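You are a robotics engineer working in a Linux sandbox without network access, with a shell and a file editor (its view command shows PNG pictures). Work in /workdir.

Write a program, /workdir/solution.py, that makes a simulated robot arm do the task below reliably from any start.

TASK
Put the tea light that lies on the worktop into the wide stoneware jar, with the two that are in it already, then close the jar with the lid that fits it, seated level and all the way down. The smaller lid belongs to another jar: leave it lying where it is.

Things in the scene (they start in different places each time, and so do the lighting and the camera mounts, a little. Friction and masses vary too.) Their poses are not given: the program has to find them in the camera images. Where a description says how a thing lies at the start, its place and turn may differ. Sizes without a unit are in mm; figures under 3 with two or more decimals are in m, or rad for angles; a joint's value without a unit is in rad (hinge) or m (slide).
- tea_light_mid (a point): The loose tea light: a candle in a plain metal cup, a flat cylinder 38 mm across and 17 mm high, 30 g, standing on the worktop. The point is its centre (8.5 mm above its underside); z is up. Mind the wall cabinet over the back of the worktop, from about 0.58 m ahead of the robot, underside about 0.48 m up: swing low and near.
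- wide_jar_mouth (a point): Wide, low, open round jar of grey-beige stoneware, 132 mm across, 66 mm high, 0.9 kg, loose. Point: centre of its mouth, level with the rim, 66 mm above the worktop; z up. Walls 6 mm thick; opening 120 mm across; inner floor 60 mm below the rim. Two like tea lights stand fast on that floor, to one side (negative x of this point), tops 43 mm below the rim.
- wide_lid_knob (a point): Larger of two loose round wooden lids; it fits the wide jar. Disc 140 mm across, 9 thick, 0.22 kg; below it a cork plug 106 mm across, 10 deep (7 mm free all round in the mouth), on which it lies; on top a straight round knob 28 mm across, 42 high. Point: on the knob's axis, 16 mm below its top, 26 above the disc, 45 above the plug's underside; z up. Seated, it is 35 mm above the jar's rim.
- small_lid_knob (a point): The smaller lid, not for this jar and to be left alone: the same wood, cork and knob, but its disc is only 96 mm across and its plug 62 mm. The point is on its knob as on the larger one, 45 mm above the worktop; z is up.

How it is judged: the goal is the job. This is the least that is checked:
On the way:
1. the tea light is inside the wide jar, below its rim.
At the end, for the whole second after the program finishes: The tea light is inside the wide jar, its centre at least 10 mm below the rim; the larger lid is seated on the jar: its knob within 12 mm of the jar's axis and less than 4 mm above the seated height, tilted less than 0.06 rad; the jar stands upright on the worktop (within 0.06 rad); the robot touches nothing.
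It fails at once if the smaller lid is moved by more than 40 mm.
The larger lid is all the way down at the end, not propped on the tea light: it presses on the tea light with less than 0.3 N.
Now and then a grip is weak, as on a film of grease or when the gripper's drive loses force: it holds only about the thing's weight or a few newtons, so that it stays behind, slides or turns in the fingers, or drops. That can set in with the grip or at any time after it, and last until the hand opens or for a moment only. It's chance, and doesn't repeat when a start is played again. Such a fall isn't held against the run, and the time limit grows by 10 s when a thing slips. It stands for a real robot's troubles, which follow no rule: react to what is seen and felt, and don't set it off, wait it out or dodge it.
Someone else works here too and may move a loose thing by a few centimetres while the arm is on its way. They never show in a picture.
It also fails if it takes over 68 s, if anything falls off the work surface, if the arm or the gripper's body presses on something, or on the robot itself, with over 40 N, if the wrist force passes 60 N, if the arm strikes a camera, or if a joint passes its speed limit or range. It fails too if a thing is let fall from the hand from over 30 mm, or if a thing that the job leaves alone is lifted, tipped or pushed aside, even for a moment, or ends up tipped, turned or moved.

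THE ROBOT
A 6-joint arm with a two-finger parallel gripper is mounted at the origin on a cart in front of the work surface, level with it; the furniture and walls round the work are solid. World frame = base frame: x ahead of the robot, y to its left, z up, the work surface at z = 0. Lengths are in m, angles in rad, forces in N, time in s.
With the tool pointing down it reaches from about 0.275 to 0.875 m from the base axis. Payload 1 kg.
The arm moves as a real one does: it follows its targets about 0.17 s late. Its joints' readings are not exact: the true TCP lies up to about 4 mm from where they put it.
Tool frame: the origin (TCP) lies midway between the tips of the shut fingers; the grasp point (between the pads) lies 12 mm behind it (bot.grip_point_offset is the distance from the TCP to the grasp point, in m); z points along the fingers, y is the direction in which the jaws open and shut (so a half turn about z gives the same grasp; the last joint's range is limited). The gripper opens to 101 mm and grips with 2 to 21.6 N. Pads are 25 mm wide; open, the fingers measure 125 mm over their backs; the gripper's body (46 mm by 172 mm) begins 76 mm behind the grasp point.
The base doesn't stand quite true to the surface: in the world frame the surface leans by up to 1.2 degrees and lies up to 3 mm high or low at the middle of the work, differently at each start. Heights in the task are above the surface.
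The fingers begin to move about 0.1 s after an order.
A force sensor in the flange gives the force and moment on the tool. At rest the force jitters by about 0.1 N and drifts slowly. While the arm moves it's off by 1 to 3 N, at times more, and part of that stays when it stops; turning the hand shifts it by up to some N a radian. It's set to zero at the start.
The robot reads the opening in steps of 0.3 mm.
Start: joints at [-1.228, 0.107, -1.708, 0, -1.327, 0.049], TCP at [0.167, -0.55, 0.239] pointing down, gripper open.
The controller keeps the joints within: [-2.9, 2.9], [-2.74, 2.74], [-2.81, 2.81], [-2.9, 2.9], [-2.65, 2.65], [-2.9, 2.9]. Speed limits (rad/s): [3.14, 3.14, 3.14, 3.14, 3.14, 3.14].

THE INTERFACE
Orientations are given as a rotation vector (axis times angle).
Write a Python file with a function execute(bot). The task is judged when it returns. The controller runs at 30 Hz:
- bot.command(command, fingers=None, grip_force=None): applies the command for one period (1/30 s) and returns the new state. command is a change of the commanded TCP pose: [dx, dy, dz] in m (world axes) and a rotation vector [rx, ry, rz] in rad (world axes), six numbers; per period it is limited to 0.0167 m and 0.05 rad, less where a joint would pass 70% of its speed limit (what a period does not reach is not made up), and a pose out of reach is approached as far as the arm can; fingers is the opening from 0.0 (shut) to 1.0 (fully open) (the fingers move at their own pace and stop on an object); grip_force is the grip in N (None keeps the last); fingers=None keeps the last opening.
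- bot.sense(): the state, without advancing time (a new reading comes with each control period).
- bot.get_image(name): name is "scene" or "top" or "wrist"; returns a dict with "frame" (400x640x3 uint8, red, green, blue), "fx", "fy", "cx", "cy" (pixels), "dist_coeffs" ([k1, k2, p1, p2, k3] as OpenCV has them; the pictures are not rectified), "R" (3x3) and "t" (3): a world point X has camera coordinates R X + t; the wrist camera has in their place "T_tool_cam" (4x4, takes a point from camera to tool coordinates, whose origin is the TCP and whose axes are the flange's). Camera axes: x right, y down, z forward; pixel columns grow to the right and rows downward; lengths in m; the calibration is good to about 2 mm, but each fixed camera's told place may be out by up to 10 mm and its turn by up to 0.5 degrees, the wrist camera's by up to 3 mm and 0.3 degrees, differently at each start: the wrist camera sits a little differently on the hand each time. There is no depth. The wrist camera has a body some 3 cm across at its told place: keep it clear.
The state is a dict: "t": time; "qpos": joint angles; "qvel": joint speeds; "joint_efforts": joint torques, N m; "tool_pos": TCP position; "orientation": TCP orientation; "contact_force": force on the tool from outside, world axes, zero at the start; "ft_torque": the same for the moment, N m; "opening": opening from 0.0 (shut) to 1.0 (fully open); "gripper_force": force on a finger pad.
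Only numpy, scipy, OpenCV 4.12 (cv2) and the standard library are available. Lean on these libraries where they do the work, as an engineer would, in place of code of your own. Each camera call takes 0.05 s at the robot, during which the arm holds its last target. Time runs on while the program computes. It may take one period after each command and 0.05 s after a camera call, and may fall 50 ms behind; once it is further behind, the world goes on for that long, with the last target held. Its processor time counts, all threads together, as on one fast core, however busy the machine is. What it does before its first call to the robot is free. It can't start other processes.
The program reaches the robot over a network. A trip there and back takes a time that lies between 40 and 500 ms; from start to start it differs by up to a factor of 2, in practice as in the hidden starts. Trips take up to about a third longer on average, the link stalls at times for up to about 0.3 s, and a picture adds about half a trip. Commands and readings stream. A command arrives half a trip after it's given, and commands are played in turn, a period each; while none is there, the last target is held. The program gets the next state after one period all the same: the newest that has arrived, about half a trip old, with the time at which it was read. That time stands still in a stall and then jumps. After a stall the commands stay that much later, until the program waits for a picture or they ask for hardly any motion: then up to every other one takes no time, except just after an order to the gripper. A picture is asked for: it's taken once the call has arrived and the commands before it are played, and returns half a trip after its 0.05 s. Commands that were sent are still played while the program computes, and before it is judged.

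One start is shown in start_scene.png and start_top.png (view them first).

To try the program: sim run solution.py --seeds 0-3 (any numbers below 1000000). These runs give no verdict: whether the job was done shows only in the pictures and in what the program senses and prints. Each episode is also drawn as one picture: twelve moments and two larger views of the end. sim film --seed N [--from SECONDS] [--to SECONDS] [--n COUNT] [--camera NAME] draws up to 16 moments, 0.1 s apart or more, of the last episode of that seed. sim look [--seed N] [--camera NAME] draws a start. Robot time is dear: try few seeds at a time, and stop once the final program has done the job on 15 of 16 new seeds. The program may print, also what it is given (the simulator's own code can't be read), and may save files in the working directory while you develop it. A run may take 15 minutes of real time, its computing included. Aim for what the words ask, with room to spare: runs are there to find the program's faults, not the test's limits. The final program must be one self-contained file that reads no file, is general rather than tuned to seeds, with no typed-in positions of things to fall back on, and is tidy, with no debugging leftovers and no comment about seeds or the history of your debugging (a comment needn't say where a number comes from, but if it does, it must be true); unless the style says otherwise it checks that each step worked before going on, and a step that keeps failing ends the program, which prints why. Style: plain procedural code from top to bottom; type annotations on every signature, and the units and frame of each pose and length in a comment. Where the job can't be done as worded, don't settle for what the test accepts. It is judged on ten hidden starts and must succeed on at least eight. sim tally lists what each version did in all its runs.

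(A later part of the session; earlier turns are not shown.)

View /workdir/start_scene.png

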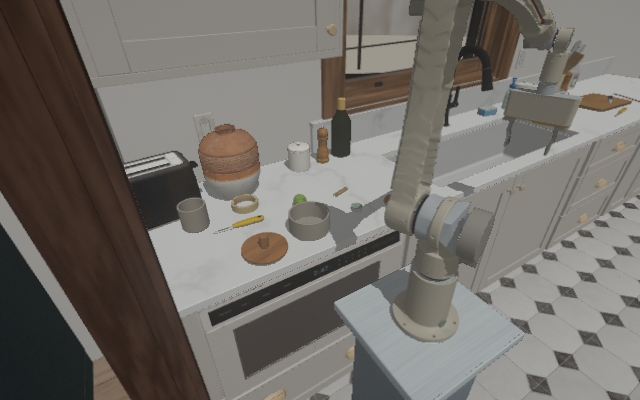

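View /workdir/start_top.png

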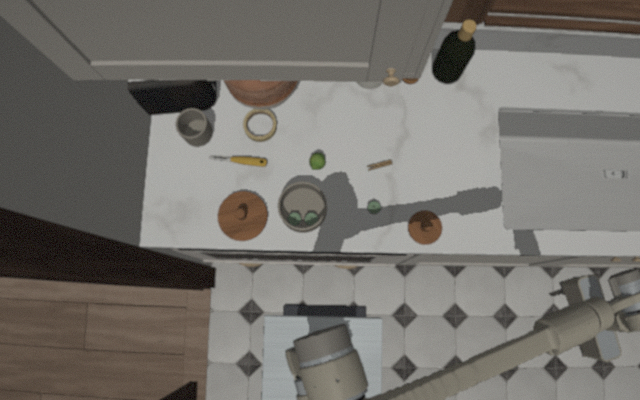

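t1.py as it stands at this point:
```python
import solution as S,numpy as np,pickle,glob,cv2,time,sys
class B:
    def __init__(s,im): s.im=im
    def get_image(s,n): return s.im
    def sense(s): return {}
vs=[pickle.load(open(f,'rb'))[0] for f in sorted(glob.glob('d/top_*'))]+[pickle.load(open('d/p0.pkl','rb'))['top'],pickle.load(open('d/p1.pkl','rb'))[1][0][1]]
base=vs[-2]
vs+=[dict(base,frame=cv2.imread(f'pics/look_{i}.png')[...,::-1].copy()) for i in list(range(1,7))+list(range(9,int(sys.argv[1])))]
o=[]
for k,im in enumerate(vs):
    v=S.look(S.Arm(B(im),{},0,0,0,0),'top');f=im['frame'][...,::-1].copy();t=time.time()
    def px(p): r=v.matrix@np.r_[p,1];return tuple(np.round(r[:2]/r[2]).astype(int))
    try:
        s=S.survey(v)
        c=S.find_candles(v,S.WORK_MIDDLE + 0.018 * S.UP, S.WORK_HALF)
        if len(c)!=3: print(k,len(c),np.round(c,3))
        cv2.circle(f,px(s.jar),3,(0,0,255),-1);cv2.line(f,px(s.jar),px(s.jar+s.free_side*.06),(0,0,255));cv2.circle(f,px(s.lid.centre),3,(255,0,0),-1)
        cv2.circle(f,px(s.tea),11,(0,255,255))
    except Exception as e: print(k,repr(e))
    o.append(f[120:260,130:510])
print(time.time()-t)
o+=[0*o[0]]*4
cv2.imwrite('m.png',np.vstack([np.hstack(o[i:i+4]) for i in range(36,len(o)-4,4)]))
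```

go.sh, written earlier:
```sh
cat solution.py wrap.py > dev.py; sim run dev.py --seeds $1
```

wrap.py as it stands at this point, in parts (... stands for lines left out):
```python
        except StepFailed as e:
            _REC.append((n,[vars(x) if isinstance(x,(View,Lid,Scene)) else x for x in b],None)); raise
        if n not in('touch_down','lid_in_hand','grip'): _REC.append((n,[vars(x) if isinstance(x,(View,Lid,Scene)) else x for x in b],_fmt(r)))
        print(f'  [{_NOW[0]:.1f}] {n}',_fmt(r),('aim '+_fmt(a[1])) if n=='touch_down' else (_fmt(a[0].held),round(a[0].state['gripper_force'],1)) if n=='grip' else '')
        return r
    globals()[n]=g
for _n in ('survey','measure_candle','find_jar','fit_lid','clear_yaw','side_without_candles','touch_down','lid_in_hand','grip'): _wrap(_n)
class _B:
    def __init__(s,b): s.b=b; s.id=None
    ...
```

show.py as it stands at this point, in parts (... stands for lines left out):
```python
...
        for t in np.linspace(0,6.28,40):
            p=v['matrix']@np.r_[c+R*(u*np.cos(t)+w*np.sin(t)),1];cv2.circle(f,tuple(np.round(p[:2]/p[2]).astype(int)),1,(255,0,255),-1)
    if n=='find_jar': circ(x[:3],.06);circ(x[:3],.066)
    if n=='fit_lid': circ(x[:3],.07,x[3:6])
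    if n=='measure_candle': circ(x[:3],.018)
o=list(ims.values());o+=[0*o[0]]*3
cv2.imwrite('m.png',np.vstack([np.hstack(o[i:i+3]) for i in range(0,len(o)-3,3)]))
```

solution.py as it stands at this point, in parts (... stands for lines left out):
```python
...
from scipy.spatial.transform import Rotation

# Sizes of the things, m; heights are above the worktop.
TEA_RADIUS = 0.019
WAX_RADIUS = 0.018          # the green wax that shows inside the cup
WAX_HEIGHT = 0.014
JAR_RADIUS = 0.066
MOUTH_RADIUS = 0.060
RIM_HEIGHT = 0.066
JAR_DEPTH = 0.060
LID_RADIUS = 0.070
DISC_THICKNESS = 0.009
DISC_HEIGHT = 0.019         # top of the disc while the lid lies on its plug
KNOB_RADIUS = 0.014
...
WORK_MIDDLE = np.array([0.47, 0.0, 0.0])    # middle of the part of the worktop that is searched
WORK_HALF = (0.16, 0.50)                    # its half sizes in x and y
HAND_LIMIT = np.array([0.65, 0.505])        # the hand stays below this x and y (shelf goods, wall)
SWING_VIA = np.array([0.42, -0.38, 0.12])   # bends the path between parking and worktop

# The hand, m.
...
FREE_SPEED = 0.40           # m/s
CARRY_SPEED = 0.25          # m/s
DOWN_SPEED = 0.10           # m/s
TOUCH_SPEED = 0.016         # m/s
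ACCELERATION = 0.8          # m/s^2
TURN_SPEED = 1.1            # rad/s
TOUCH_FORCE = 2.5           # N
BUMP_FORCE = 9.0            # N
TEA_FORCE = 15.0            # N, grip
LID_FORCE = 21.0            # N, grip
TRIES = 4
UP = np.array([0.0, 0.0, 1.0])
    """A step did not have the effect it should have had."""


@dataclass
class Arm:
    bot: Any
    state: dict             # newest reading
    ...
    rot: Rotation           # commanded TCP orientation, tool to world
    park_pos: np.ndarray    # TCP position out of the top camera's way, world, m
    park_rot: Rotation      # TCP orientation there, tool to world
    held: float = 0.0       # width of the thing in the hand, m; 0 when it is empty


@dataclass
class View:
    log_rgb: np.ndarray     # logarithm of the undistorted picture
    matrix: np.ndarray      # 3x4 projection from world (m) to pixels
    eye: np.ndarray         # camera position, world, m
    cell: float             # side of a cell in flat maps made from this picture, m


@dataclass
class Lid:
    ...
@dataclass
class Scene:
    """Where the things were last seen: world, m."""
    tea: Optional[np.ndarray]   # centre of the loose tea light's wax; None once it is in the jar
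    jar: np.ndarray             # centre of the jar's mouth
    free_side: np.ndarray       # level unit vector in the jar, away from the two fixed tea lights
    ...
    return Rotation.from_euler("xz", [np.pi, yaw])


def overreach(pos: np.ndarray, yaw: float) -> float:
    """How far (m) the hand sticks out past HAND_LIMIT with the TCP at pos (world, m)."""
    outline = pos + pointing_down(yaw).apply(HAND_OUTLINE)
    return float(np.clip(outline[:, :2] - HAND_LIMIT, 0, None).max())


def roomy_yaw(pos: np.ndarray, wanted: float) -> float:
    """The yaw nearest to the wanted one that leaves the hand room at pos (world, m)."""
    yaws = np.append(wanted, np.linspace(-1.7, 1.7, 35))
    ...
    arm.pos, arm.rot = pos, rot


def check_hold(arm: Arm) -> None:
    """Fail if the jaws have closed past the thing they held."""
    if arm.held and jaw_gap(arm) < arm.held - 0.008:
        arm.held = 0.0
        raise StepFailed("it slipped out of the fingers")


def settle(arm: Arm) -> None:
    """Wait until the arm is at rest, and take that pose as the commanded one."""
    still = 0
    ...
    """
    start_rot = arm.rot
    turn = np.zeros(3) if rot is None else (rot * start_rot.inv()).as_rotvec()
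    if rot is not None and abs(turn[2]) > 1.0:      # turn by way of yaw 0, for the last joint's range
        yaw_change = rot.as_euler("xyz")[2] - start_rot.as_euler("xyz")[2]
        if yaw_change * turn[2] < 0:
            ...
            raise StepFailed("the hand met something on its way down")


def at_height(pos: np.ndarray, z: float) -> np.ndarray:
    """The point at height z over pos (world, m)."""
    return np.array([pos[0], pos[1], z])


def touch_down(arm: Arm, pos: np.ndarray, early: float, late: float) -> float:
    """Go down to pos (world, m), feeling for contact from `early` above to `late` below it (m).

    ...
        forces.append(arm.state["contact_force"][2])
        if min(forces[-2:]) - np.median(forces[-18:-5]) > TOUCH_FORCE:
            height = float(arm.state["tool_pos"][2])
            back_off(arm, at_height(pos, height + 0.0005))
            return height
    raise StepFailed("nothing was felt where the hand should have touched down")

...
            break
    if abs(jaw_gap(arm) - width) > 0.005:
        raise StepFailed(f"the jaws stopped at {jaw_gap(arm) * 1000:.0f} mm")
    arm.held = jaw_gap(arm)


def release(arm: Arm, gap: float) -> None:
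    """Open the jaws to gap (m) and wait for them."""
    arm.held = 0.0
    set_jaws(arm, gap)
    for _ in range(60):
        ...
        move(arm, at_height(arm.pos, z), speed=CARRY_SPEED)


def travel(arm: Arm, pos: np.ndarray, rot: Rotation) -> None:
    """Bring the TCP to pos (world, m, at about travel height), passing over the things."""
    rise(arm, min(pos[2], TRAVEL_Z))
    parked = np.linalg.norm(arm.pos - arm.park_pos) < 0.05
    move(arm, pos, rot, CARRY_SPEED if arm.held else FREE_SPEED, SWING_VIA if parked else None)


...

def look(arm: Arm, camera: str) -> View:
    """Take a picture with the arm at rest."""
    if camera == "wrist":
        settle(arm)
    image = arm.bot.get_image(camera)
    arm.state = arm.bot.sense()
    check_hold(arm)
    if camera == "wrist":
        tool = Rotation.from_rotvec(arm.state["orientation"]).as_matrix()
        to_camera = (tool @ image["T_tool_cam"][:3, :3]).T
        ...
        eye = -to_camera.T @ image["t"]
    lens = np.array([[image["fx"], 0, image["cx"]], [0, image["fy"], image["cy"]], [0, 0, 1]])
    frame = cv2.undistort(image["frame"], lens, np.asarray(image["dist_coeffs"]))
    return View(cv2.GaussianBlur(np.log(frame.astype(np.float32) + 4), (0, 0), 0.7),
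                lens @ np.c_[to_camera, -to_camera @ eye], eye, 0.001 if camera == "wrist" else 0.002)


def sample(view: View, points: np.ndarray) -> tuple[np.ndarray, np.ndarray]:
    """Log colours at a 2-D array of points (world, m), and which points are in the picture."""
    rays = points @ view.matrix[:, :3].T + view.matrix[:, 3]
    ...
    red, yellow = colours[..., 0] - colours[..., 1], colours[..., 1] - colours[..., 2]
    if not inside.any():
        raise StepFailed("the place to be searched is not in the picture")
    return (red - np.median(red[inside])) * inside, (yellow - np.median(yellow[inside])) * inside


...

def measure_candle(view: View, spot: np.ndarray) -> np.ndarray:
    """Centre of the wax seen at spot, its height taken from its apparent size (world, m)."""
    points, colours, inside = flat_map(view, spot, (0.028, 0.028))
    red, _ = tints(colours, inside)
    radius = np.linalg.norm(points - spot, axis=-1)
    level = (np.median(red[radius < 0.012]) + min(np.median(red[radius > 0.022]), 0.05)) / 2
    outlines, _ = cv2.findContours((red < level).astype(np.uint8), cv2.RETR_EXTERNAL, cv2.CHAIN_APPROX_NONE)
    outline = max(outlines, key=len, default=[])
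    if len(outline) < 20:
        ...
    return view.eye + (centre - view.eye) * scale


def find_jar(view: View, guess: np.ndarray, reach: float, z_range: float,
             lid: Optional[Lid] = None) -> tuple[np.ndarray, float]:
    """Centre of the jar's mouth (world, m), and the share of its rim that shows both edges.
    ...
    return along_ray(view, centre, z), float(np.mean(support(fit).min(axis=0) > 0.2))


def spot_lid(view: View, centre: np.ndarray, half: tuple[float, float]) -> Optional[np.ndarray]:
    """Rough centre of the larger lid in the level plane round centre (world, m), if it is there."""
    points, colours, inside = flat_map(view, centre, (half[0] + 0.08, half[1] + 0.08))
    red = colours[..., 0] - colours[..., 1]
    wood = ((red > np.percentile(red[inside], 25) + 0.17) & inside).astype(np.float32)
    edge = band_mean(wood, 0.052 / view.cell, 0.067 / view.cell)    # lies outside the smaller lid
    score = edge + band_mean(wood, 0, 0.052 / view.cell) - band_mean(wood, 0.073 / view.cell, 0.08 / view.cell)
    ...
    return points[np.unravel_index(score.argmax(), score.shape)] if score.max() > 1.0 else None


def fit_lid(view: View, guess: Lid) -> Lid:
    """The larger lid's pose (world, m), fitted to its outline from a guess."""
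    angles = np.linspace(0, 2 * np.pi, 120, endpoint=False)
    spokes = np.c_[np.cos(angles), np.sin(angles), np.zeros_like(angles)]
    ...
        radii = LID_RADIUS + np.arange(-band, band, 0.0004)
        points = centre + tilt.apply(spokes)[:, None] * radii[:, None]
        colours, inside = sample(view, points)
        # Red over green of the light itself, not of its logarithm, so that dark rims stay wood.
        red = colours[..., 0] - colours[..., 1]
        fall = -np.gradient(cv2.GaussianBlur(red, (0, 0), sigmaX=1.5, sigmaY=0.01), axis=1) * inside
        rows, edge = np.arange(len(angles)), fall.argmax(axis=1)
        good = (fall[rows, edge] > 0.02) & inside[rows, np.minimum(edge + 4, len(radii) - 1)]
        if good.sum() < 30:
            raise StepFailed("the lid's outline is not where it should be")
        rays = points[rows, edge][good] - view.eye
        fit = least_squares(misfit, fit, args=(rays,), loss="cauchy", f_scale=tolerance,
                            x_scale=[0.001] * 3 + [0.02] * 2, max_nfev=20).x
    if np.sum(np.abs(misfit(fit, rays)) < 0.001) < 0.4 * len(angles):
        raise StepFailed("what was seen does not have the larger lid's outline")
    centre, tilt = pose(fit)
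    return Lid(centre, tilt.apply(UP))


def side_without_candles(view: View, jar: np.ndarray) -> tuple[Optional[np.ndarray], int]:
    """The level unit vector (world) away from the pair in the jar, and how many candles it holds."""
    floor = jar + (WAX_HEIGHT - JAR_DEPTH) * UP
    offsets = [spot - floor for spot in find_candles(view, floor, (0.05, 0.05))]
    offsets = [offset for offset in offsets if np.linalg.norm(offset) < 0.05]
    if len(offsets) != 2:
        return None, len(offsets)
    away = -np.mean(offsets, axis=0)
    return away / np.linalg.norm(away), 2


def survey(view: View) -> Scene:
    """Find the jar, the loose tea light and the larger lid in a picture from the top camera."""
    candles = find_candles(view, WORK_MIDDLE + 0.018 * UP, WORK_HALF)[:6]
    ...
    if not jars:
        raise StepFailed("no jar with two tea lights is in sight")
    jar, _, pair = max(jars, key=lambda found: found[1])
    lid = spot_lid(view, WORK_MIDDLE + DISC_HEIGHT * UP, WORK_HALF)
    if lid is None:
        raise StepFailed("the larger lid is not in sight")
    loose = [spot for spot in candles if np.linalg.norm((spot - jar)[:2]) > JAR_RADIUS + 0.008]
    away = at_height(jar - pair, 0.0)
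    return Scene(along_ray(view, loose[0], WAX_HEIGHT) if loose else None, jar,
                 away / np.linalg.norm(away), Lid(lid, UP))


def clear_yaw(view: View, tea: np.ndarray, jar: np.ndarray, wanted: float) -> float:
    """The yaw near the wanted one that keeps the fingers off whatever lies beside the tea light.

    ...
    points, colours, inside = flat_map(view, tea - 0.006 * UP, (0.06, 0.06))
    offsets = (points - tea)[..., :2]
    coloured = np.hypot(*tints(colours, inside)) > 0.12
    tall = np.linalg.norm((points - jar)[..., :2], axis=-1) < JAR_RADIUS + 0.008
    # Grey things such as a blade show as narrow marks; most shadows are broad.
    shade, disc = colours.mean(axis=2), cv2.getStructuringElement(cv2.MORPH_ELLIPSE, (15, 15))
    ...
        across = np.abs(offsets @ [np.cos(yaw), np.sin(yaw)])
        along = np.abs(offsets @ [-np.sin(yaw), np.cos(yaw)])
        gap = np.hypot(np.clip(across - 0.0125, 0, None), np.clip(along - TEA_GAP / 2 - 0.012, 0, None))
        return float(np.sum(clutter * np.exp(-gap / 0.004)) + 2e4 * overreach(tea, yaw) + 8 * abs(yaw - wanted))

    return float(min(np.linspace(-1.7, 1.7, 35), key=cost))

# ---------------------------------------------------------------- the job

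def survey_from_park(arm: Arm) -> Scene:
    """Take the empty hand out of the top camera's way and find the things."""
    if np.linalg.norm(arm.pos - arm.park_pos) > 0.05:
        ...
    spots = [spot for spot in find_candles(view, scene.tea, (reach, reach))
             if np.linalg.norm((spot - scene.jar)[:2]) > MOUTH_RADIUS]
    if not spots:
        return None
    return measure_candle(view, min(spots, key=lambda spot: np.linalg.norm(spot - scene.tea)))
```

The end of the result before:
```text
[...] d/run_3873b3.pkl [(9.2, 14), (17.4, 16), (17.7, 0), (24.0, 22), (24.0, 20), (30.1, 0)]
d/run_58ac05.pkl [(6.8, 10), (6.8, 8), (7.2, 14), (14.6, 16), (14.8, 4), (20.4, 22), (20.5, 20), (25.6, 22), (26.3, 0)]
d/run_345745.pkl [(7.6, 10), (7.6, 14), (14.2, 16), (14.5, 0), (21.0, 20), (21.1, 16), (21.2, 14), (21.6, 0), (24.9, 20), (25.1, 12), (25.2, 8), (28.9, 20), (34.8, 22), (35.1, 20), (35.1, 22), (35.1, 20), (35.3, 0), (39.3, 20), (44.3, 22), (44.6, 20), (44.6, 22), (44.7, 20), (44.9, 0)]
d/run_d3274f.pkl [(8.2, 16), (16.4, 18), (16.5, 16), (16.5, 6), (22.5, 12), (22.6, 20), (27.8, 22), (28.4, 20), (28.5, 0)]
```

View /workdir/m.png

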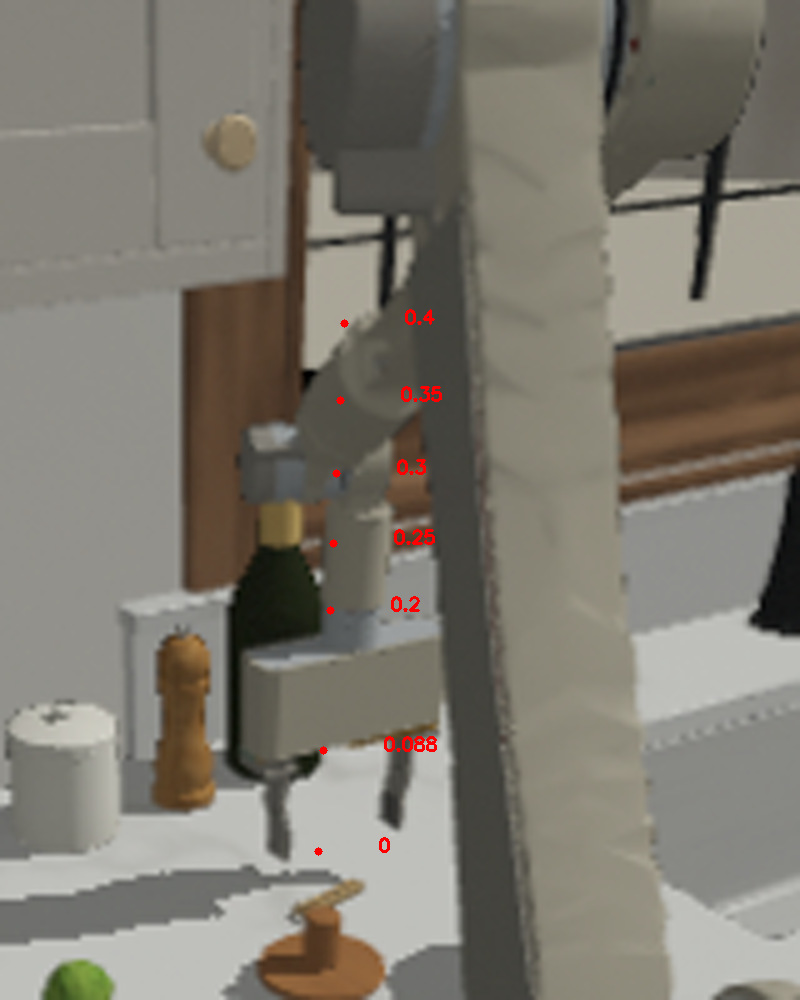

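```bash
cd /workdir; cat > edit1.py <<'E'
s=open('solution.py').read()
def rep(a,b,n=1):
    global s
    assert s.count(a)==n,(a,s.count(a)); s=s.replace(a,b)
def between(a,b,new):
    global s
    i=s.index(a);j=s.index(b,i) if b else len(s); s=s[:i]+new+s[j:]
rep("TEA_RADIUS = 0.019\n","TEA_RADIUS = 0.019\nTEA_HEIGHT = 0.017\n")
rep("LID_RADIUS = 0.070\n","LID_RADIUS = 0.0691         # as its outline measures in the wrist camera\n")
rep("SWING_VIA =","BACK_ROW_X = 0.58                           # beyond this x stand things as tall as the fingers\nSWING_VIA =")
rep("TOUCH_SPEED = 0.016","TOUCH_SPEED = 0.013")
rep("LID_FORCE = 21.0","LID_FORCE = 21.5")
rep("TRIES = 4","TRIES = 6")
between("    held: float","@dataclass\nclass View",'''    holding: bool = False
    lost_at: Optional[np.ndarray] = None    # TCP position where a thing slipped out, world, m


''')
between("    tea: Optional[np.ndarray]","# ------",'''    tea: Optional[np.ndarray]   # centre of the loose tea light's wax; None if it is not in sight
    jar: np.ndarray             # centre of the jar's mouth
    free_side: np.ndarray       # level unit vector in the jar, away from the two fixed tea lights
    lid: Optional[Lid]          # None if it is not in sight
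    level: Optional[np.ndarray] = None      # the lid's normal as it lay on the worktop
    tea_left_in_jar: bool = False           # the tea light left the fingers over the jar's mouth


''')
between("def overreach","def roomy_yaw",'''def yaw_of(rot: Rotation) -> float:
    """The yaw of a tool orientation (tool to world)."""
    return float(rot.as_euler("xyz")[2])


def turn_between(start: np.ndarray, end: np.ndarray) -> Rotation:
    """The shortest rotation that takes one unit vector to another."""
    return Rotation.align_vectors([end], [start])[0]


def at_height(pos: np.ndarray, z: float) -> np.ndarray:
    """The point at height z over pos (world, m)."""
    return np.array([pos[0], pos[1], z])


def apart(a: np.ndarray, b: np.ndarray) -> np.ndarray:
    """Level distance (m) between points or arrays of points (world, m)."""
    return np.linalg.norm((a - b)[..., :2], axis=-1)


def overreach(pos: np.ndarray, yaw: float) -> float:
    """How far (m) the hand sticks out past HAND_LIMIT with the TCP at pos (world, m)."""
    outline = pos + pointing_down(yaw).apply(HAND_OUTLINE)
    return float(np.clip(outline[:, :2] - HAND_LIMIT, 0, None).max())


''')
between('''def at_height(pos: np.ndarray, z: float) -> np.ndarray:
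    """The point at height z over pos (world, m)."""
    return np.array([pos[0], pos[1], z])


def touch''',"def touch_down","")
between("def check_hold","def settle",'''def check_hold(arm: Arm) -> None:
    """Fail if the jaws have closed on nothing where they held a thing."""
    if arm.holding and jaw_gap(arm) < 0.012:
        arm.holding, arm.lost_at = False, np.array(arm.state["tool_pos"])
        raise StepFailed("it slipped out of the fingers")


''')
between("    if rot is not None and abs(turn[2])","    via = ",'''    if rot is not None and abs(yaw_of(rot) - yaw_of(start_rot)) > np.pi:
        turn *= 1 - 2 * np.pi / np.linalg.norm(turn)    # by way of yaw 0, for the last joint's range
''')
rep("back_off(arm, at_height(pos, height + 0.0005))\n","back_off(arm, at_height(pos, height + 0.001))\n            settle(arm)\n")
rep("    arm.held = jaw_gap(arm)\n","    arm.holding = True\n")
rep("    arm.held = 0.0\n    set_jaws","    arm.holding = False\n    set_jaws")
rep("CARRY_SPEED if arm.held else","CARRY_SPEED if arm.holding else")
rep("def travel(",'''def lift(arm: Arm, z: float, force: float) -> None:
    """Lift the gripped thing to TCP height z (world, m); put it back if the grip (N) has faded."""
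    start = arm.pos
    move(arm, at_height(start, z), speed=CARRY_SPEED)
    if arm.state["gripper_force"] < 0.75 * force:
        settle(arm)
        touch_down(arm, start, 0.025, 0.012)
        arm.holding = False
        raise StepFailed("the grip went weak, so it was put back")


def travel(''')
rep("    return (red - np.median(red[inside])) * inside, (yellow - np.median(yellow[inside])) * inside",
    "    return (red - np.percentile(red[inside], 30)) * inside, (yellow - np.percentile(yellow[inside], 30)) * inside")
rep("    red, _ = tints(colours, inside)\n","    red = colours[..., 0] - colours[..., 1]\n")
rep("    level = (np.median(red[radius < 0.012]) + min(np.median(red[radius > 0.022]), 0.05)) / 2\n",
    "    wax = np.median(red[radius < 0.012])\n    level = wax + min(np.median(red[radius > 0.022]) - wax, 0.2) / 2\n")
rep("    points, colours, inside = flat_map(view, spot, (0.028, 0.028))","    points, colours, _ = flat_map(view, spot, (0.028, 0.028))")
between("def find_jar","def spot_lid",'''def find_ring(view: View, points: np.ndarray, colours: np.ndarray, visible: np.ndarray, allowed: np.ndarray,
              radii: list[float], z_range: float) -> tuple[np.ndarray, float]:
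    """Centre (world, m) of level, concentric round edges, and the share of their length that shows.

    points (world, m) and colours are a flat map; only its visible cells count, and the centre
    lies in an allowed cell, within z_range (m) of the map's height. radii are in m.
    """
    gx, gy = np.gradient(cv2.GaussianBlur(colours.mean(axis=2), (0, 0), 0.7))
    size = np.hypot(gx, gy) + 1e-6
    weight = visible * size / (size + 0.03)
    # Edge directions as doubled angles, so that light-to-dark and dark-to-light count alike.
    field = [(weight * part / size ** 2).astype(np.float32) for part in (gx * gx - gy * gy, 2 * gx * gy)]
    edges = np.array(radii) / view.cell
    steps = np.arange(-int(1.1 * edges[-1]) - 2, int(1.1 * edges[-1]) + 3)
    kx, ky = np.meshgrid(steps, steps, indexing="ij")
    height = points[0, 0, 2]
    distance = view.eye[2] - height
    best = (-np.inf, 0, 0, 1.0)
    for scale in 1 + np.linspace(-z_range, z_range, 2 * int(z_range / distance / 0.015) + 3) / distance:
        rings = sum(np.exp(-0.5 * (np.hypot(kx, ky) - scale * edge) ** 2) for edge in edges)
        kernel = rings * np.exp(2j * np.arctan2(ky, kx)) / rings.sum()
        score = allowed * (cv2.filter2D(field[0], -1, kernel.real) + cv2.filter2D(field[1], -1, kernel.imag))
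        best = max(best, (score.max(), *np.unravel_index(score.argmax(), score.shape), scale))
    angles = np.linspace(0, 2 * np.pi, 180, endpoint=False)

    def support(fit: np.ndarray) -> np.ndarray:
        """Edge strength round each circle for a centre and a first radius (cells)."""
        spokes = (edges * fit[2] / edges[0])[:, None]
        cells = [fit[0] + spokes * np.cos(angles), fit[1] + spokes * np.sin(angles)]
        return (map_coordinates(field[0], cells, order=1) * np.cos(2 * angles)
                + map_coordinates(field[1], cells, order=1) * np.sin(2 * angles))

    start = np.array([best[1], best[2], best[3] * edges[0]])
    fit = minimize(lambda trial: -support(trial).mean(), start, method="Nelder-Mead",
                   options={"initial_simplex": start + np.r_[np.zeros((1, 3)), np.eye(3) * 0.6],
                            "xatol": 0.03, "fatol": 1e-3}).x
    centre = points[0, 0] + view.cell * np.array([fit[0], fit[1], 0])
    z = np.clip(view.eye[2] - distance * edges[0] / fit[2], height - z_range, height + z_range)
    return along_ray(view, centre, z), float(np.mean(support(fit).min(axis=0) > 0.2))


def find_jar(view: View, guess: np.ndarray, reach: float, z_range: float,
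             lid: Optional[Lid] = None) -> tuple[np.ndarray, float]:
    """Centre of the jar's mouth (world, m), and the share of its rim that shows.

    It is sought within reach (m) of guess (world, m) and z_range (m) of its height;
    what a lid in the hand hides is left out.
    """
    half = reach + JAR_RADIUS + 0.008
    points, colours, visible = flat_map(view, guess, (half, half))
    if lid is not None:
        hidden_radius = LID_RADIUS * (view.eye[2] - guess[2]) / (view.eye[2] - lid.centre[2])
        visible &= apart(points, along_ray(view, lid.centre, guess[2])) > hidden_radius + 0.005
    return find_ring(view, points, colours, visible, apart(points, guess) <= reach,
                     [MOUTH_RADIUS, JAR_RADIUS], z_range)


def find_tea_light(view: View, guess: np.ndarray, half: tuple[float, float], jar: np.ndarray) -> Optional[np.ndarray]:
    """Centre of the wax of the tea light outside the jar, within half (m) of guess (all world, m).

    One that has landed upside down shows no wax, and is found by its round grey outline.
    """
    mouth = along_ray(view, jar, guess[2])
    mouth_radius = MOUTH_RADIUS * (view.eye[2] - guess[2]) / (view.eye[2] - jar[2])
    for spot in find_candles(view, guess, half):
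        if apart(spot, mouth) > mouth_radius:
            return measure_candle(view, spot) if view.close_up else spot
    points, colours, inside = flat_map(view, guess, (half[0] + 0.025, half[1] + 0.025))
    grey = band_mean(np.hypot(*tints(colours, inside)).astype(np.float32), 0, 0.015 / view.cell) < 0.12
    centre, share = find_ring(view, points, colours, inside, grey & (apart(points, mouth) > mouth_radius),
                              [TEA_RADIUS], 0.008)
    return centre + (WAX_HEIGHT - TEA_HEIGHT) * UP if share > 0.8 else None


''')
rep("    cell: float             # side of a cell in flat maps made from this picture, m\n",
    "    cell: float             # side of a cell in flat maps made from this picture, m\n    close_up: bool          # near enough to tell a thing's distance from its size\n")
between('''    return View(cv2''',"def sample",'''    return View(cv2.GaussianBlur(np.log(frame.astype(np.float32) + 4), (0, 0), 0.7),
                lens @ np.c_[to_camera, -to_camera @ eye], eye, 0.001 if close_up else 0.002, close_up)


''')
rep('''    if camera == "wrist":
        settle(arm)''','''    close_up = camera == "wrist"
    if close_up:
        settle(arm)''')
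rep('''    if camera == "wrist":
        tool''','''    if close_up:
        tool''')
rep("        # Red over green of the light itself, not of its logarithm, so that dark rims stay wood.\n","")
between("def side_without_candles","def survey",'''def candles_in_jar(view: View, jar: np.ndarray) -> list[np.ndarray]:
    """Level offsets (world, m) from the jar's axis of the candles that show on its floor."""
    floor = jar + (WAX_HEIGHT - JAR_DEPTH) * UP
    return [spot - floor for spot in find_candles(view, floor, (0.05, 0.05)) if apart(spot, floor) < 0.05]


''')
between("    lid = spot_lid(view, WORK_MIDDLE","def clear_yaw",'''    away = at_height(jar - pair, 0.0)
    return Scene(find_tea_light(view, WORK_MIDDLE + WAX_HEIGHT * UP, WORK_HALF, jar), jar,
                 away / np.linalg.norm(away), rough_lid(view))


''')
rep("def survey(view",'''def rough_lid(view: View) -> Lid:
    """The larger lid's rough pose (world, m) in a picture from the top camera."""
    centre = spot_lid(view, WORK_MIDDLE + DISC_HEIGHT * UP, WORK_HALF)
    if centre is None:
        raise StepFailed("the larger lid is not in sight")
    return Lid(centre, UP)


def survey(view''')
rep("np.linalg.norm((points - jar)[..., :2], axis=-1) <","apart(points, jar) <")
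rep("        return float(np.sum(clutter * np.exp(-gap / 0.004)) + 2e4 * overreach(tea, yaw) + 8 * abs(yaw - wanted))",
'''        body_x = tea[0] + pointing_down(yaw).apply(HAND_OUTLINE[:4])[:, 0].max()
        return float(np.sum(clutter * np.exp(-gap / 0.004)) + 2e4 * overreach(tea, yaw)
                     + 800 * max(body_x - BACK_ROW_X, 0) + 8 * abs(yaw - wanted))''')
between("def survey_from_park",None,'''def look_from_top(arm: Arm) -> View:
    """Take the empty hand out of the top camera's way and take its picture."""
    if np.linalg.norm(arm.pos - arm.park_pos) > 0.05:
        rise(arm)
        move(arm, arm.park_pos, arm.park_rot, via=SWING_VIA)
    return look(arm, "top")


def pick_tea_light(arm: Arm, scene: Scene) -> None:
    """Grip the loose tea light low down and lift it."""
    yaw = roomy_yaw(scene.tea, 0.0)
    rot = pointing_down(yaw)
    set_jaws(arm, FULL_OPENING)
    travel(arm, at_height(scene.tea - rot.apply([0.03, 0, 0]), TRAVEL_Z), rot)
    view = look(arm, "wrist")
    scene.tea = aim = find_tea_light(view, scene.tea, (0.08, 0.10), scene.jar)
    if aim is None:
        raise StepFailed("the tea light is not under the hand")
    yaw = clear_yaw(view, aim, scene.jar, yaw)
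    set_jaws(arm, TEA_GAP)
    travel(arm, at_height(aim, TRAVEL_Z - 0.02), pointing_down(yaw))
    scene.tea = tea = find_tea_light(look(arm, "wrist"), aim, (0.06, 0.06), scene.jar)
    if tea is None or apart(tea, aim) > 0.010:
        raise StepFailed("the tea light has moved")
    worktop = touch_down(arm, tea - WAX_HEIGHT * UP, 0.014, 0.015)
    if worktop > tea[2] - 0.002:
        raise StepFailed("the fingers came down on something")
    move(arm, at_height(tea, worktop + TIP_CLEARANCE))
    grip(arm, 2 * TEA_RADIUS, TEA_FORCE)
    lift(arm, TRAVEL_Z - 0.01, TEA_FORCE)


def placing_yaw(scene: Scene, wanted: float) -> float:
    """The yaw near the wanted one that puts the jaws about square to the jar's free side."""
    heading = np.arctan2(scene.free_side[1], scene.free_side[0])
    bearing = np.arctan2(scene.jar[1], scene.jar[0])
    yaws = (heading + np.pi * np.arange(-2, 3)[:, None] + [0.0, -0.2, 0.2]).ravel()
    yaws = yaws[(np.abs(yaws) < 2.4) & (np.abs(yaws - bearing) < 2.7)]      # the last joint's range
    return float(min(yaws, key=lambda yaw: 500 * overreach(scene.jar, yaw) + abs(yaw - wanted)
                     + 3 * abs(np.sin(yaw - heading))))


def measure_jar(arm: Arm, scene: Scene) -> View:
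    """Update the place of the jar under the hand from the wrist camera; returns the picture."""
    view = look(arm, "wrist")
    jar, share = find_jar(view, scene.jar, 0.06, 0.016)
    if share < 0.3:
        raise StepFailed("the jar's rim is not under the hand")
    scene.jar = jar
    return view


def look_into_jar(arm: Arm, scene: Scene, yaw: float) -> list[np.ndarray]:
    """Go over the jar, measure it, and return its candles' offsets from its axis (world, m)."""
    rot = pointing_down(yaw)
    travel(arm, at_height(scene.jar - rot.apply([0.03, 0, 0]), TRAVEL_Z - 0.01), rot)
    return candles_in_jar(measure_jar(arm, scene), scene.jar)


def place_tea_light(arm: Arm, scene: Scene) -> None:
    """Stand the held tea light on the free part of the jar's floor."""
    candles = look_into_jar(arm, scene, placing_yaw(scene, 0.0))
    if len(candles) == 2:
        away = -np.mean(candles, axis=0)
        scene.free_side = away / np.linalg.norm(away)
    aim = scene.jar + TEA_OFFSET * scene.free_side
    travel(arm, aim + 0.035 * UP, pointing_down(placing_yaw(scene, yaw_of(arm.rot))))
    measure_jar(arm, scene)
    floor = scene.jar + TEA_OFFSET * scene.free_side + (TIP_CLEARANCE - JAR_DEPTH) * UP
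    if apart(floor, aim) > 0.007:
        raise StepFailed("the jar has moved")
    if touch_down(arm, floor, 0.018, 0.012) > floor[2] + 0.022:
        raise StepFailed("the tea light did not reach the jar's floor")
    release(arm, 2 * TEA_RADIUS + 0.009)
    scene.tea, scene.tea_left_in_jar = None, True
    rise(arm, TRAVEL_Z - 0.01)


def three_in_jar(arm: Arm, scene: Scene) -> bool:
    """Whether a look into the jar shows three tea lights."""
    return len(look_into_jar(arm, scene, roomy_yaw(scene.jar, yaw_of(arm.rot)))) >= 3


def stow_tea_light(arm: Arm, scene: Scene) -> None:
    """Get the tea light into the jar, from wherever an earlier try has left it."""
    if arm.lost_at is not None:
        scene.tea, arm.lost_at = at_height(arm.lost_at, WAX_HEIGHT), None
        scene.tea_left_in_jar = bool(apart(scene.tea, scene.jar) < JAR_RADIUS + 0.02)
        if scene.tea_left_in_jar and three_in_jar(arm, scene):
            return
    if scene.tea is None:
        scene.tea = find_tea_light(look_from_top(arm), WORK_MIDDLE + WAX_HEIGHT * UP, WORK_HALF, scene.jar)
    if scene.tea is None:
        if three_in_jar(arm, scene):
            return
        if scene.tea_left_in_jar:
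            print("The tea light's wax does not show; it went down in the jar and is not on the worktop.")
            return
        raise StepFailed("the tea light is not in sight")
    if not arm.holding:
        pick_tea_light(arm, scene)
    place_tea_light(arm, scene)
    if not three_in_jar(arm, scene):
        raise StepFailed("the jar does not show three tea lights")


def measure_lid(arm: Arm, scene: Scene, yaw: float) -> None:
    """Go over the lid, following it if it has moved, and update its pose from the wrist camera."""
    for _ in range(3):
        aim, scene.lid = scene.lid.centre, None
        near_jar = apart(aim, scene.jar) < JAR_RADIUS + LID_RADIUS      # it may lie on the rim
        height = scene.jar[2] + 0.075 if near_jar else TRAVEL_Z
        travel(arm, at_height(aim, height), pointing_down(roomy_yaw(aim, yaw)))
        view = look(arm, "wrist")
        for z in [aim[2], 0.045, RIM_HEIGHT + DISC_THICKNESS, DISC_HEIGHT]:
            spot = spot_lid(view, at_height(aim, z), (0.08, 0.08))
            if scene.lid is None and spot is not None:
                scene.lid = fit_lid(view, Lid(spot, UP))
        if scene.lid is None:
            raise StepFailed("the lid is not under the hand")
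        if apart(scene.lid.centre, aim) < 0.025:
            return
    raise StepFailed("the lid does not stay in one place")


def pick_lid(arm: Arm, scene: Scene) -> None:
    """Grip the knob of the lid under the hand, along its axis, and lift it."""
    lid = scene.lid
    axis = lid.normal if lid.normal[2] < np.cos(0.06) else UP
    rot = turn_between(UP, axis) * pointing_down(roomy_yaw(lid.centre, yaw_of(arm.rot)))
    move(arm, lid.centre + 0.058 * axis, rot, CARRY_SPEED)
    move(arm, lid.centre + KNOB_GRIP * axis, speed=DOWN_SPEED, guarded=True)
    settle(arm)
    grip(arm, 2 * KNOB_RADIUS, LID_FORCE)
    lift(arm, scene.jar[2] + LID_TRAVEL + KNOB_GRIP, LID_FORCE)


def lid_in_hand(arm: Arm, view: View) -> tuple[Lid, Lid]:
    """The held lid's pose in the world and in the tool frame (m)."""
    pos, rot = arm.state["tool_pos"], Rotation.from_rotvec(arm.state["orientation"])
    for drop in (KNOB_GRIP, KNOB_GRIP + 0.02):      # it may have slid down in the fingers
        below = pos + rot.apply([0, 0, drop])
        spot = spot_lid(view, below, (0.02, 0.02))
        lid = fit_lid(view, Lid(below if spot is None else spot, rot.apply(-UP)))
        if lid is not None:
            return lid, Lid(rot.inv().apply(lid.centre - pos), rot.inv().apply(lid.normal))
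    raise StepFailed("the lid does not show in the hand")


def place_lid(arm: Arm, scene: Scene, side: float, yaw: float) -> None:
    """Seat the held lid, coming to the jar along the worktop; side is the sign of that way in y."""
    aim = scene.jar
    beside = aim + [0, -0.105 * side, LID_TRAVEL + KNOB_GRIP]    # from here the camera sees past the lid
    yaw = roomy_yaw(beside, yaw)
    travel(arm, beside, pointing_down(yaw))
    view = look(arm, "wrist")
    lid, in_hand = lid_in_hand(arm, view)
    jar, share = find_jar(view, aim, 0.06, 0.002, lid)
    if share < 0.12:
        raise StepFailed("the jar's rim does not show beside the lid")
    scene.jar = jar = at_height(jar, aim[2])
    if apart(jar, aim) > 0.015:
        raise StepFailed("the jar has moved")
    rot = pointing_down(roomy_yaw(jar, yaw))
    rot = turn_between(rot.apply(in_hand.normal), scene.level) * rot
    seated = jar + DISC_THICKNESS * UP - rot.apply(in_hand.centre)
    move(arm, seated + 0.033 * UP, rot, CARRY_SPEED)
    settle(arm)
    if touch_down(arm, seated, 0.016, 0.016) > seated[2] + 0.005:
        raise StepFailed("the lid stopped short of its seat")
    release(arm, KNOB_GAP)
    scene.lid = Lid(jar + DISC_THICKNESS * UP, UP)
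    rise(arm, jar[2] + 0.075)


def lid_is_seated(scene: Scene) -> bool:
    """Whether the lid was last seen level, centred on the jar and all the way down."""
    seat = scene.jar + DISC_THICKNESS * UP      # world, m
    return bool(apart(scene.lid.centre, seat) < 0.011 and -0.008 < scene.lid.centre[2] - seat[2] < 0.004
                and scene.lid.normal @ scene.level > np.cos(0.04))


def close_jar(arm: Arm, scene: Scene) -> None:
    """Get the larger lid onto the jar, from wherever an earlier try has left it."""
    if arm.lost_at is not None:
        scene.lid, arm.lost_at = Lid(at_height(arm.lost_at, DISC_HEIGHT), UP), None
    if scene.lid is None:
        scene.lid = rough_lid(look_from_top(arm))
    way = scene.jar[1] - scene.lid.centre[1]    # world y, m
    side = float(np.copysign(1, way if abs(way) > 0.05 and abs(scene.jar[1]) < 0.3 else scene.jar[1]))
    yaw = 0.55 * side
    if not arm.holding:
        set_jaws(arm, KNOB_GAP)
        measure_lid(arm, scene, yaw)
        if scene.level is None:
            scene.level = scene.lid.normal if scene.lid.normal[2] > np.cos(0.05) else UP
        if lid_is_seated(scene):
            return
        pick_lid(arm, scene)
    place_lid(arm, scene, side, yaw)
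    measure_lid(arm, scene, yaw)
    if not lid_is_seated(scene):
        raise StepFailed("the lid does not sit level in the jar's mouth")


def keep_trying(name: str, step: Callable[[Arm, Scene], None], arm: Arm, scene: Scene) -> None:
    """Repeat a step until it has worked, taking the hand back up after each failure."""
    for attempt in range(TRIES):
        try:
            if attempt:
                if not arm.holding:
                    release(arm, TEA_GAP)
                rise(arm, TRAVEL_Z - 0.01)
            step(arm, scene)
            print(f"{arm.state['t']:.1f} s, {name}: done")
            return
        except StepFailed as failure:
            print(f"{arm.state['t']:.1f} s, {name}: {failure}")
    raise StepFailed(f"{name} failed {TRIES} times")


def execute(bot: Any) -> None:
    """Do the whole job; print the reason if it has to be given up."""
    state = bot.sense()
    pos, rot = np.array(state["tool_pos"]), Rotation.from_rotvec(state["orientation"])    # world, m
    arm = Arm(bot, state, pos, rot, pos, rot)
    try:
        scene = survey(look_from_top(arm))
        keep_trying("tea light into the jar", stow_tea_light, arm, scene)
        keep_trying("lid onto the jar", close_jar, arm, scene)
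    except StepFailed as failure:
        print(f"Giving up: {failure}")
''')
rep('''def fit_lid(view: View, guess: Lid) -> Lid:
    """The larger lid's pose (world, m), fitted to its outline from a guess."""''','''def fit_lid(view: View, guess: Lid) -> Optional[Lid]:
    """The larger lid's pose (world, m), fitted to its outline from a guess; None if it does not fit."""''')
rep('''raise StepFailed("the lid's outline is not where it should be")''','return None')
rep('''raise StepFailed("what was seen does not have the larger lid's outline")''','return None')
open('solution.py','w').write(s)
E
python3 edit1.py; sed -i "s/'side_without_candles'/'candles_in_jar','find_tea_light'/; s/'measure_candle',//; s/(_fmt(a\[0\].held),/(round(jaw_gap(a[0]),4),/" wrap.py; sed -i "s/if n=='measure_candle'/if n=='find_tea_light' and len(x)/; s/if n=='fit_lid'/if n=='fit_lid' and len(x)/" show.py; python3 t1.py 73; sh go.sh 13,25,30,33
```

```text
48 4 [[ 0.468 -0.178  0.018]
 [ 0.506 -0.156  0.018]
 [ 0.452 -0.356  0.018]
 [ 0.552  0.01   0.018]]
71 2 [[ 0.434 -0.036  0.018]
 [ 0.396 -0.06   0.018]]
71 ValueError('matmul: Input operand 1 has a mismatch in its core dimension 0, with gufunc signature (n?,k),(k,m?)->(n?,m?) (size 2 is different from 4)')
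0.45432186126708984
seed 13: ran (33.79 s, 1.44 s of it while the program computed)
  peaks (forces smoothed over 0.04 s; joint_speed as a share of its limit): {'wrist_N': 10.75, 'joint_speed': 0.47}; upsets: ['tea_light was moved 32 mm at 1.4 s']
  printed:
    id 6f8735
      [0.0] find_jar ([470.7, 410.6, 68.0], 0.9389) 
      [0.0] find_tea_light [452.0, -218.0, 14.0] 
      [0.0] survey ([452.0, -218.0, 14.0], [470.7, 410.6, 68.0], [395.7, -918.4, 0.0], Lid([518.0, 92.0, 19.0], [0.0, 0.0, 1000.0])) 
      [2.9] find_tea_light [422.7, -249.5, 8.1] 
      [2.9] clear_yaw 0.6000 
      [4.7] find_tea_light [423.9, -249.3, 8.6] 
      [7.1] touch_down -0.0015 aim [423.9, -249.3, -5.4]
      [7.8] grip None (0.0368, 15.0)
      [12.2] find_jar ([458.7, 405.1, 68.1], 0.7222) 
      [12.2] candles_in_jar ([-35.0, 13.0, 0.0], [5.0, 37.0, 0.0]) 
      [13.5] find_jar ([457.1, 405.2, 66.3], 0.7722) 
      [16.9] touch_down 0.0087 aim [464.8, 392.3, 8.3]
      [18.8] find_jar ([458.0, 404.9, 67.0], 0.8556) 
      [18.8] candles_in_jar ([5.0, 37.0, 0.0], [-35.0, 13.0, 0.0], [6.0, -14.0, 0.0]) 
    18.9 s, tea light into the jar: done
      [21.9] fit_lid Lid([505.0, 85.7, 16.9], [23.6, 0.4, 999.7]) 
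      [24.6] grip None (0.0277, 21.5)
      [26.9] fit_lid Lid([459.1, 298.6, 117.4], [19.3, 5.6, 999.8]) 
      [26.9] lid_in_hand (Lid([459.1, 298.6, 117.4], [19.3, 5.6, 999.8]), Lid([0.3, 1.2, 9.7], [18.6, 5.2, -999.8])) 
      [26.9] find_jar ([459.2, 403.4, 68.0], 0.6722) 
      [30.7] touch_down 0.0854 aim [458.3, 404.3, 85.6]
      [32.1] fit_lid Lid([459.1, 403.0, 75.1], [24.8, 9.4, 999.6]) 
    32.3 s, lid onto the jar: done
seed 25: ran (43.48 s, 1.37 s of it while the program computed)
  peaks (forces smoothed over 0.04 s; joint_speed as a share of its limit): {'wrist_N': 10.24, 'joint_speed': 0.56}
  printed:
    id 345745
      [0.0] find_jar ([429.0, 15.2, 68.0], 0.9667) 
      [0.0] find_tea_light [496.0, 218.0, 14.0] 
      [0.0] survey ([496.0, 218.0, 14.0], [429.0, 15.2, 68.0], [558.1, -829.8, 0.0], Lid([434.0, -358.0, 19.0], [0.0, 0.0, 1000.0])) 
      [3.9] find_tea_light [503.3, 223.5, 10.4] 
      [3.9] clear_yaw 0.0000 
      [5.0] find_tea_light [503.0, 223.1, 8.5] 
      [7.4] touch_down -0.0022 aim [503.0, 223.1, -5.5]
      [8.0] grip None (0.0372, 15.0)
      [12.9] touch_down -0.0022 aim [503.0, 223.1, -0.2]
    12.9 s, tea light into the jar: the grip went weak, so it was put back
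      [15.0] find_tea_light [502.1, 225.5, 10.2] 
      [15.0] clear_yaw 0.0000 
      [16.0] find_tea_light [501.5, 225.1, 7.8] 
      [18.4] touch_down -0.0022 aim [501.5, 225.1, -6.2]
      [19.0] grip None (0.0368, 15.0)
      [21.4] find_jar ([441.0, 20.5, 63.8], 0.7889) 
      [21.4] candles_in_jar ([-2.0, 36.0, 0.0], [-36.0, 6.0, 0.0]) 
      [22.7] find_jar ([440.4, 20.2, 64.8], 0.8167) 
      [26.1] touch_down 0.0064 aim [450.4, 9.1, 6.8]
      [28.0] find_jar ([440.7, 20.5, 64.4], 0.8667) 
      [28.0] candles_in_jar ([-2.0, 37.0, 0.0], [12.0, -11.0, 0.0], [-36.0, 6.0, 0.0]) 
    28.1 s, tea light into the jar: done
      [30.9] fit_lid Lid([437.5, -353.9, 19.3], [36.6, 6.1, 999.3]) 
      [33.2] grip None (0.0274, 21.5)
      [35.8] fit_lid Lid([439.2, -82.8, 114.8], [25.1, 5.3, 999.7]) 
      [35.8] lid_in_hand (Lid([439.2, -82.8, 114.8], [25.1, 5.3, 999.7]), Lid([-0.1, -2.4, 9.9], [24.3, 7.9, -999.7])) 
      [35.8] find_jar ([436.3, 19.1, 65.8], 0.7000) 
      [40.3] touch_down 0.0831 aim [437.8, 17.1, 83.2]
      [41.8] fit_lid Lid([435.9, 18.9, 72.7], [34.3, 8.8, 999.4]) 
    42.0 s, lid onto the jar: done
seed 30: ran (32.85 s, 1.35 s of it while the program computed)
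  peaks (forces smoothed over 0.04 s; joint_speed as a share of its limit): {'wrist_N': 8.24, 'joint_speed': 0.49}
  printed:
    id dac4b1
      [0.0] find_jar ([426.1, -362.8, 64.8], 0.9278) 
      [0.0] find_tea_light [516.0, -116.0, 14.0] 
      [0.0] survey ([516.0, -116.0, 14.0], [426.1, -362.8, 64.8], [824.0, 566.6, 0.0], Lid([402.0, 294.0, 19.0], [0.0, 0.0, 1000.0])) 
      [3.3] find_tea_light [521.3, -109.5, 10.2] 
      [3.3] clear_yaw 0.0000 
      [4.4] find_tea_light [521.3, -110.0, 10.6] 
      [6.8] touch_down 0.0002 aim [521.3, -110.0, -3.4]
      [7.4] grip None (0.0372, 15.0)
      [10.2] find_jar ([433.3, -359.2, 64.1], 0.7889) 
      [10.2] candles_in_jar ([-15.0, -33.0, 0.0], [-35.0, 8.0, 0.0]) 
      [11.6] find_jar ([432.6, -360.7, 63.0], 0.7778) 
      [14.7] touch_down 0.0086 aim [446.1, -354.0, 5.0]
      [16.7] find_jar ([433.1, -358.7, 63.9], 0.9056) 
      [16.7] candles_in_jar ([-15.0, -34.0, 0.0], [-35.0, 8.0, 0.0], [12.0, 6.0, 0.0]) 
    16.8 s, tea light into the jar: done
      [20.1] fit_lid Lid([409.2, 301.1, 10.2], [-9.8, 7.3, 999.9]) 
      [22.5] grip None (0.0274, 21.5)
      [26.3] fit_lid Lid([432.8, -252.7, 114.3], [-12.5, 9.6, 999.9]) 
      [26.3] lid_in_hand (Lid([432.8, -252.7, 114.3], [-12.5, 9.6, 999.9]), Lid([-0.4, -0.0, 9.7], [-16.6, -1.1, -999.9])) 
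      [26.3] find_jar ([433.6, -359.7, 61.9], 0.4611) 
      [29.9] touch_down 0.0831 aim [434.0, -360.0, 82.6]
      [31.2] fit_lid Lid([433.5, -359.1, 73.0], [-6.1, 6.1, 1000.0]) 
    31.3 s, lid onto the jar: done
seed 33: ran (30.22 s, 1.57 s of it while the program computed)
  peaks (forces smoothed over 0.04 s; joint_speed as a share of its limit): {'wrist_N': 13.05, 'joint_speed': 0.41}; upsets: ['tea_light was moved 18 mm at 1.7 s']
  printed:
    id 75bc0b
      [0.0] find_jar ([477.3, -110.7, 68.0], 0.9778) 
      [0.0] find_tea_light [450.0, -246.0, 14.0] 
      [0.0] survey ([450.0, -246.0, 14.0], [477.3, -110.7, 68.0], [129.1, -991.6, 0.0], Lid([488.0, 86.0, 19.0], [0.0, 0.0, 1000.0])) 
      [3.0] find_tea_light [470.0, -238.8, 9.9] 
      [3.0] clear_yaw 0.0000 
      [4.3] find_tea_light [470.7, -239.2, 11.2] 
      [6.9] touch_down -0.0008 aim [470.7, -239.2, -2.8]
      [7.6] grip None (0.0372, 15.0)
      [10.5] find_jar ([480.7, -113.6, 62.0], 0.8056) 
      [10.5] candles_in_jar ([14.0, 33.0, 0.0], [-30.0, 20.0, 0.0]) 
      [11.8] find_jar ([481.1, -113.4, 62.0], 0.8444) 
      [15.1] touch_down 0.0052 aim [485.5, -127.8, 4.0]
      [17.0] find_jar ([481.1, -113.5, 62.0], 0.8833) 
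      [17.0] candles_in_jar ([14.0, 33.0, 0.0], [4.0, -14.0, 0.0], [-30.0, 21.0, 0.0]) 
    17.2 s, tea light into the jar: done
      [19.3] fit_lid Lid([487.8, 85.1, 13.8], [28.7, 2.2, 999.6]) 
      [21.7] grip None (0.0277, 21.5)
      [23.5] fit_lid Lid([480.9, -8.0, 112.0], [33.0, 2.0, 999.5]) 
      [23.5] lid_in_hand (Lid([480.9, -8.0, 112.0], [33.0, 2.0, 999.5]), Lid([-0.3, 0.1, 10.1], [26.4, -18.5, -999.5])) 
      [23.5] find_jar ([483.4, -111.6, 63.8], 0.4722) 
      [27.2] touch_down 0.0809 aim [483.6, -111.6, 81.1]
      [28.6] fit_lid Lid([482.5, -111.4, 70.5], [29.8, 1.0, 999.6]) 
    28.7 s, lid onto the jar: done
seed 13 drawn, picture: /workdir/pics/film_18_13.png
seed 25 drawn, picture: /workdir/pics/film_18_25.png
seed 30 drawn, picture: /workdir/pics/film_18_30.png
seed 33 drawn, picture: /workdir/pics/film_18_33.png
4 run
```

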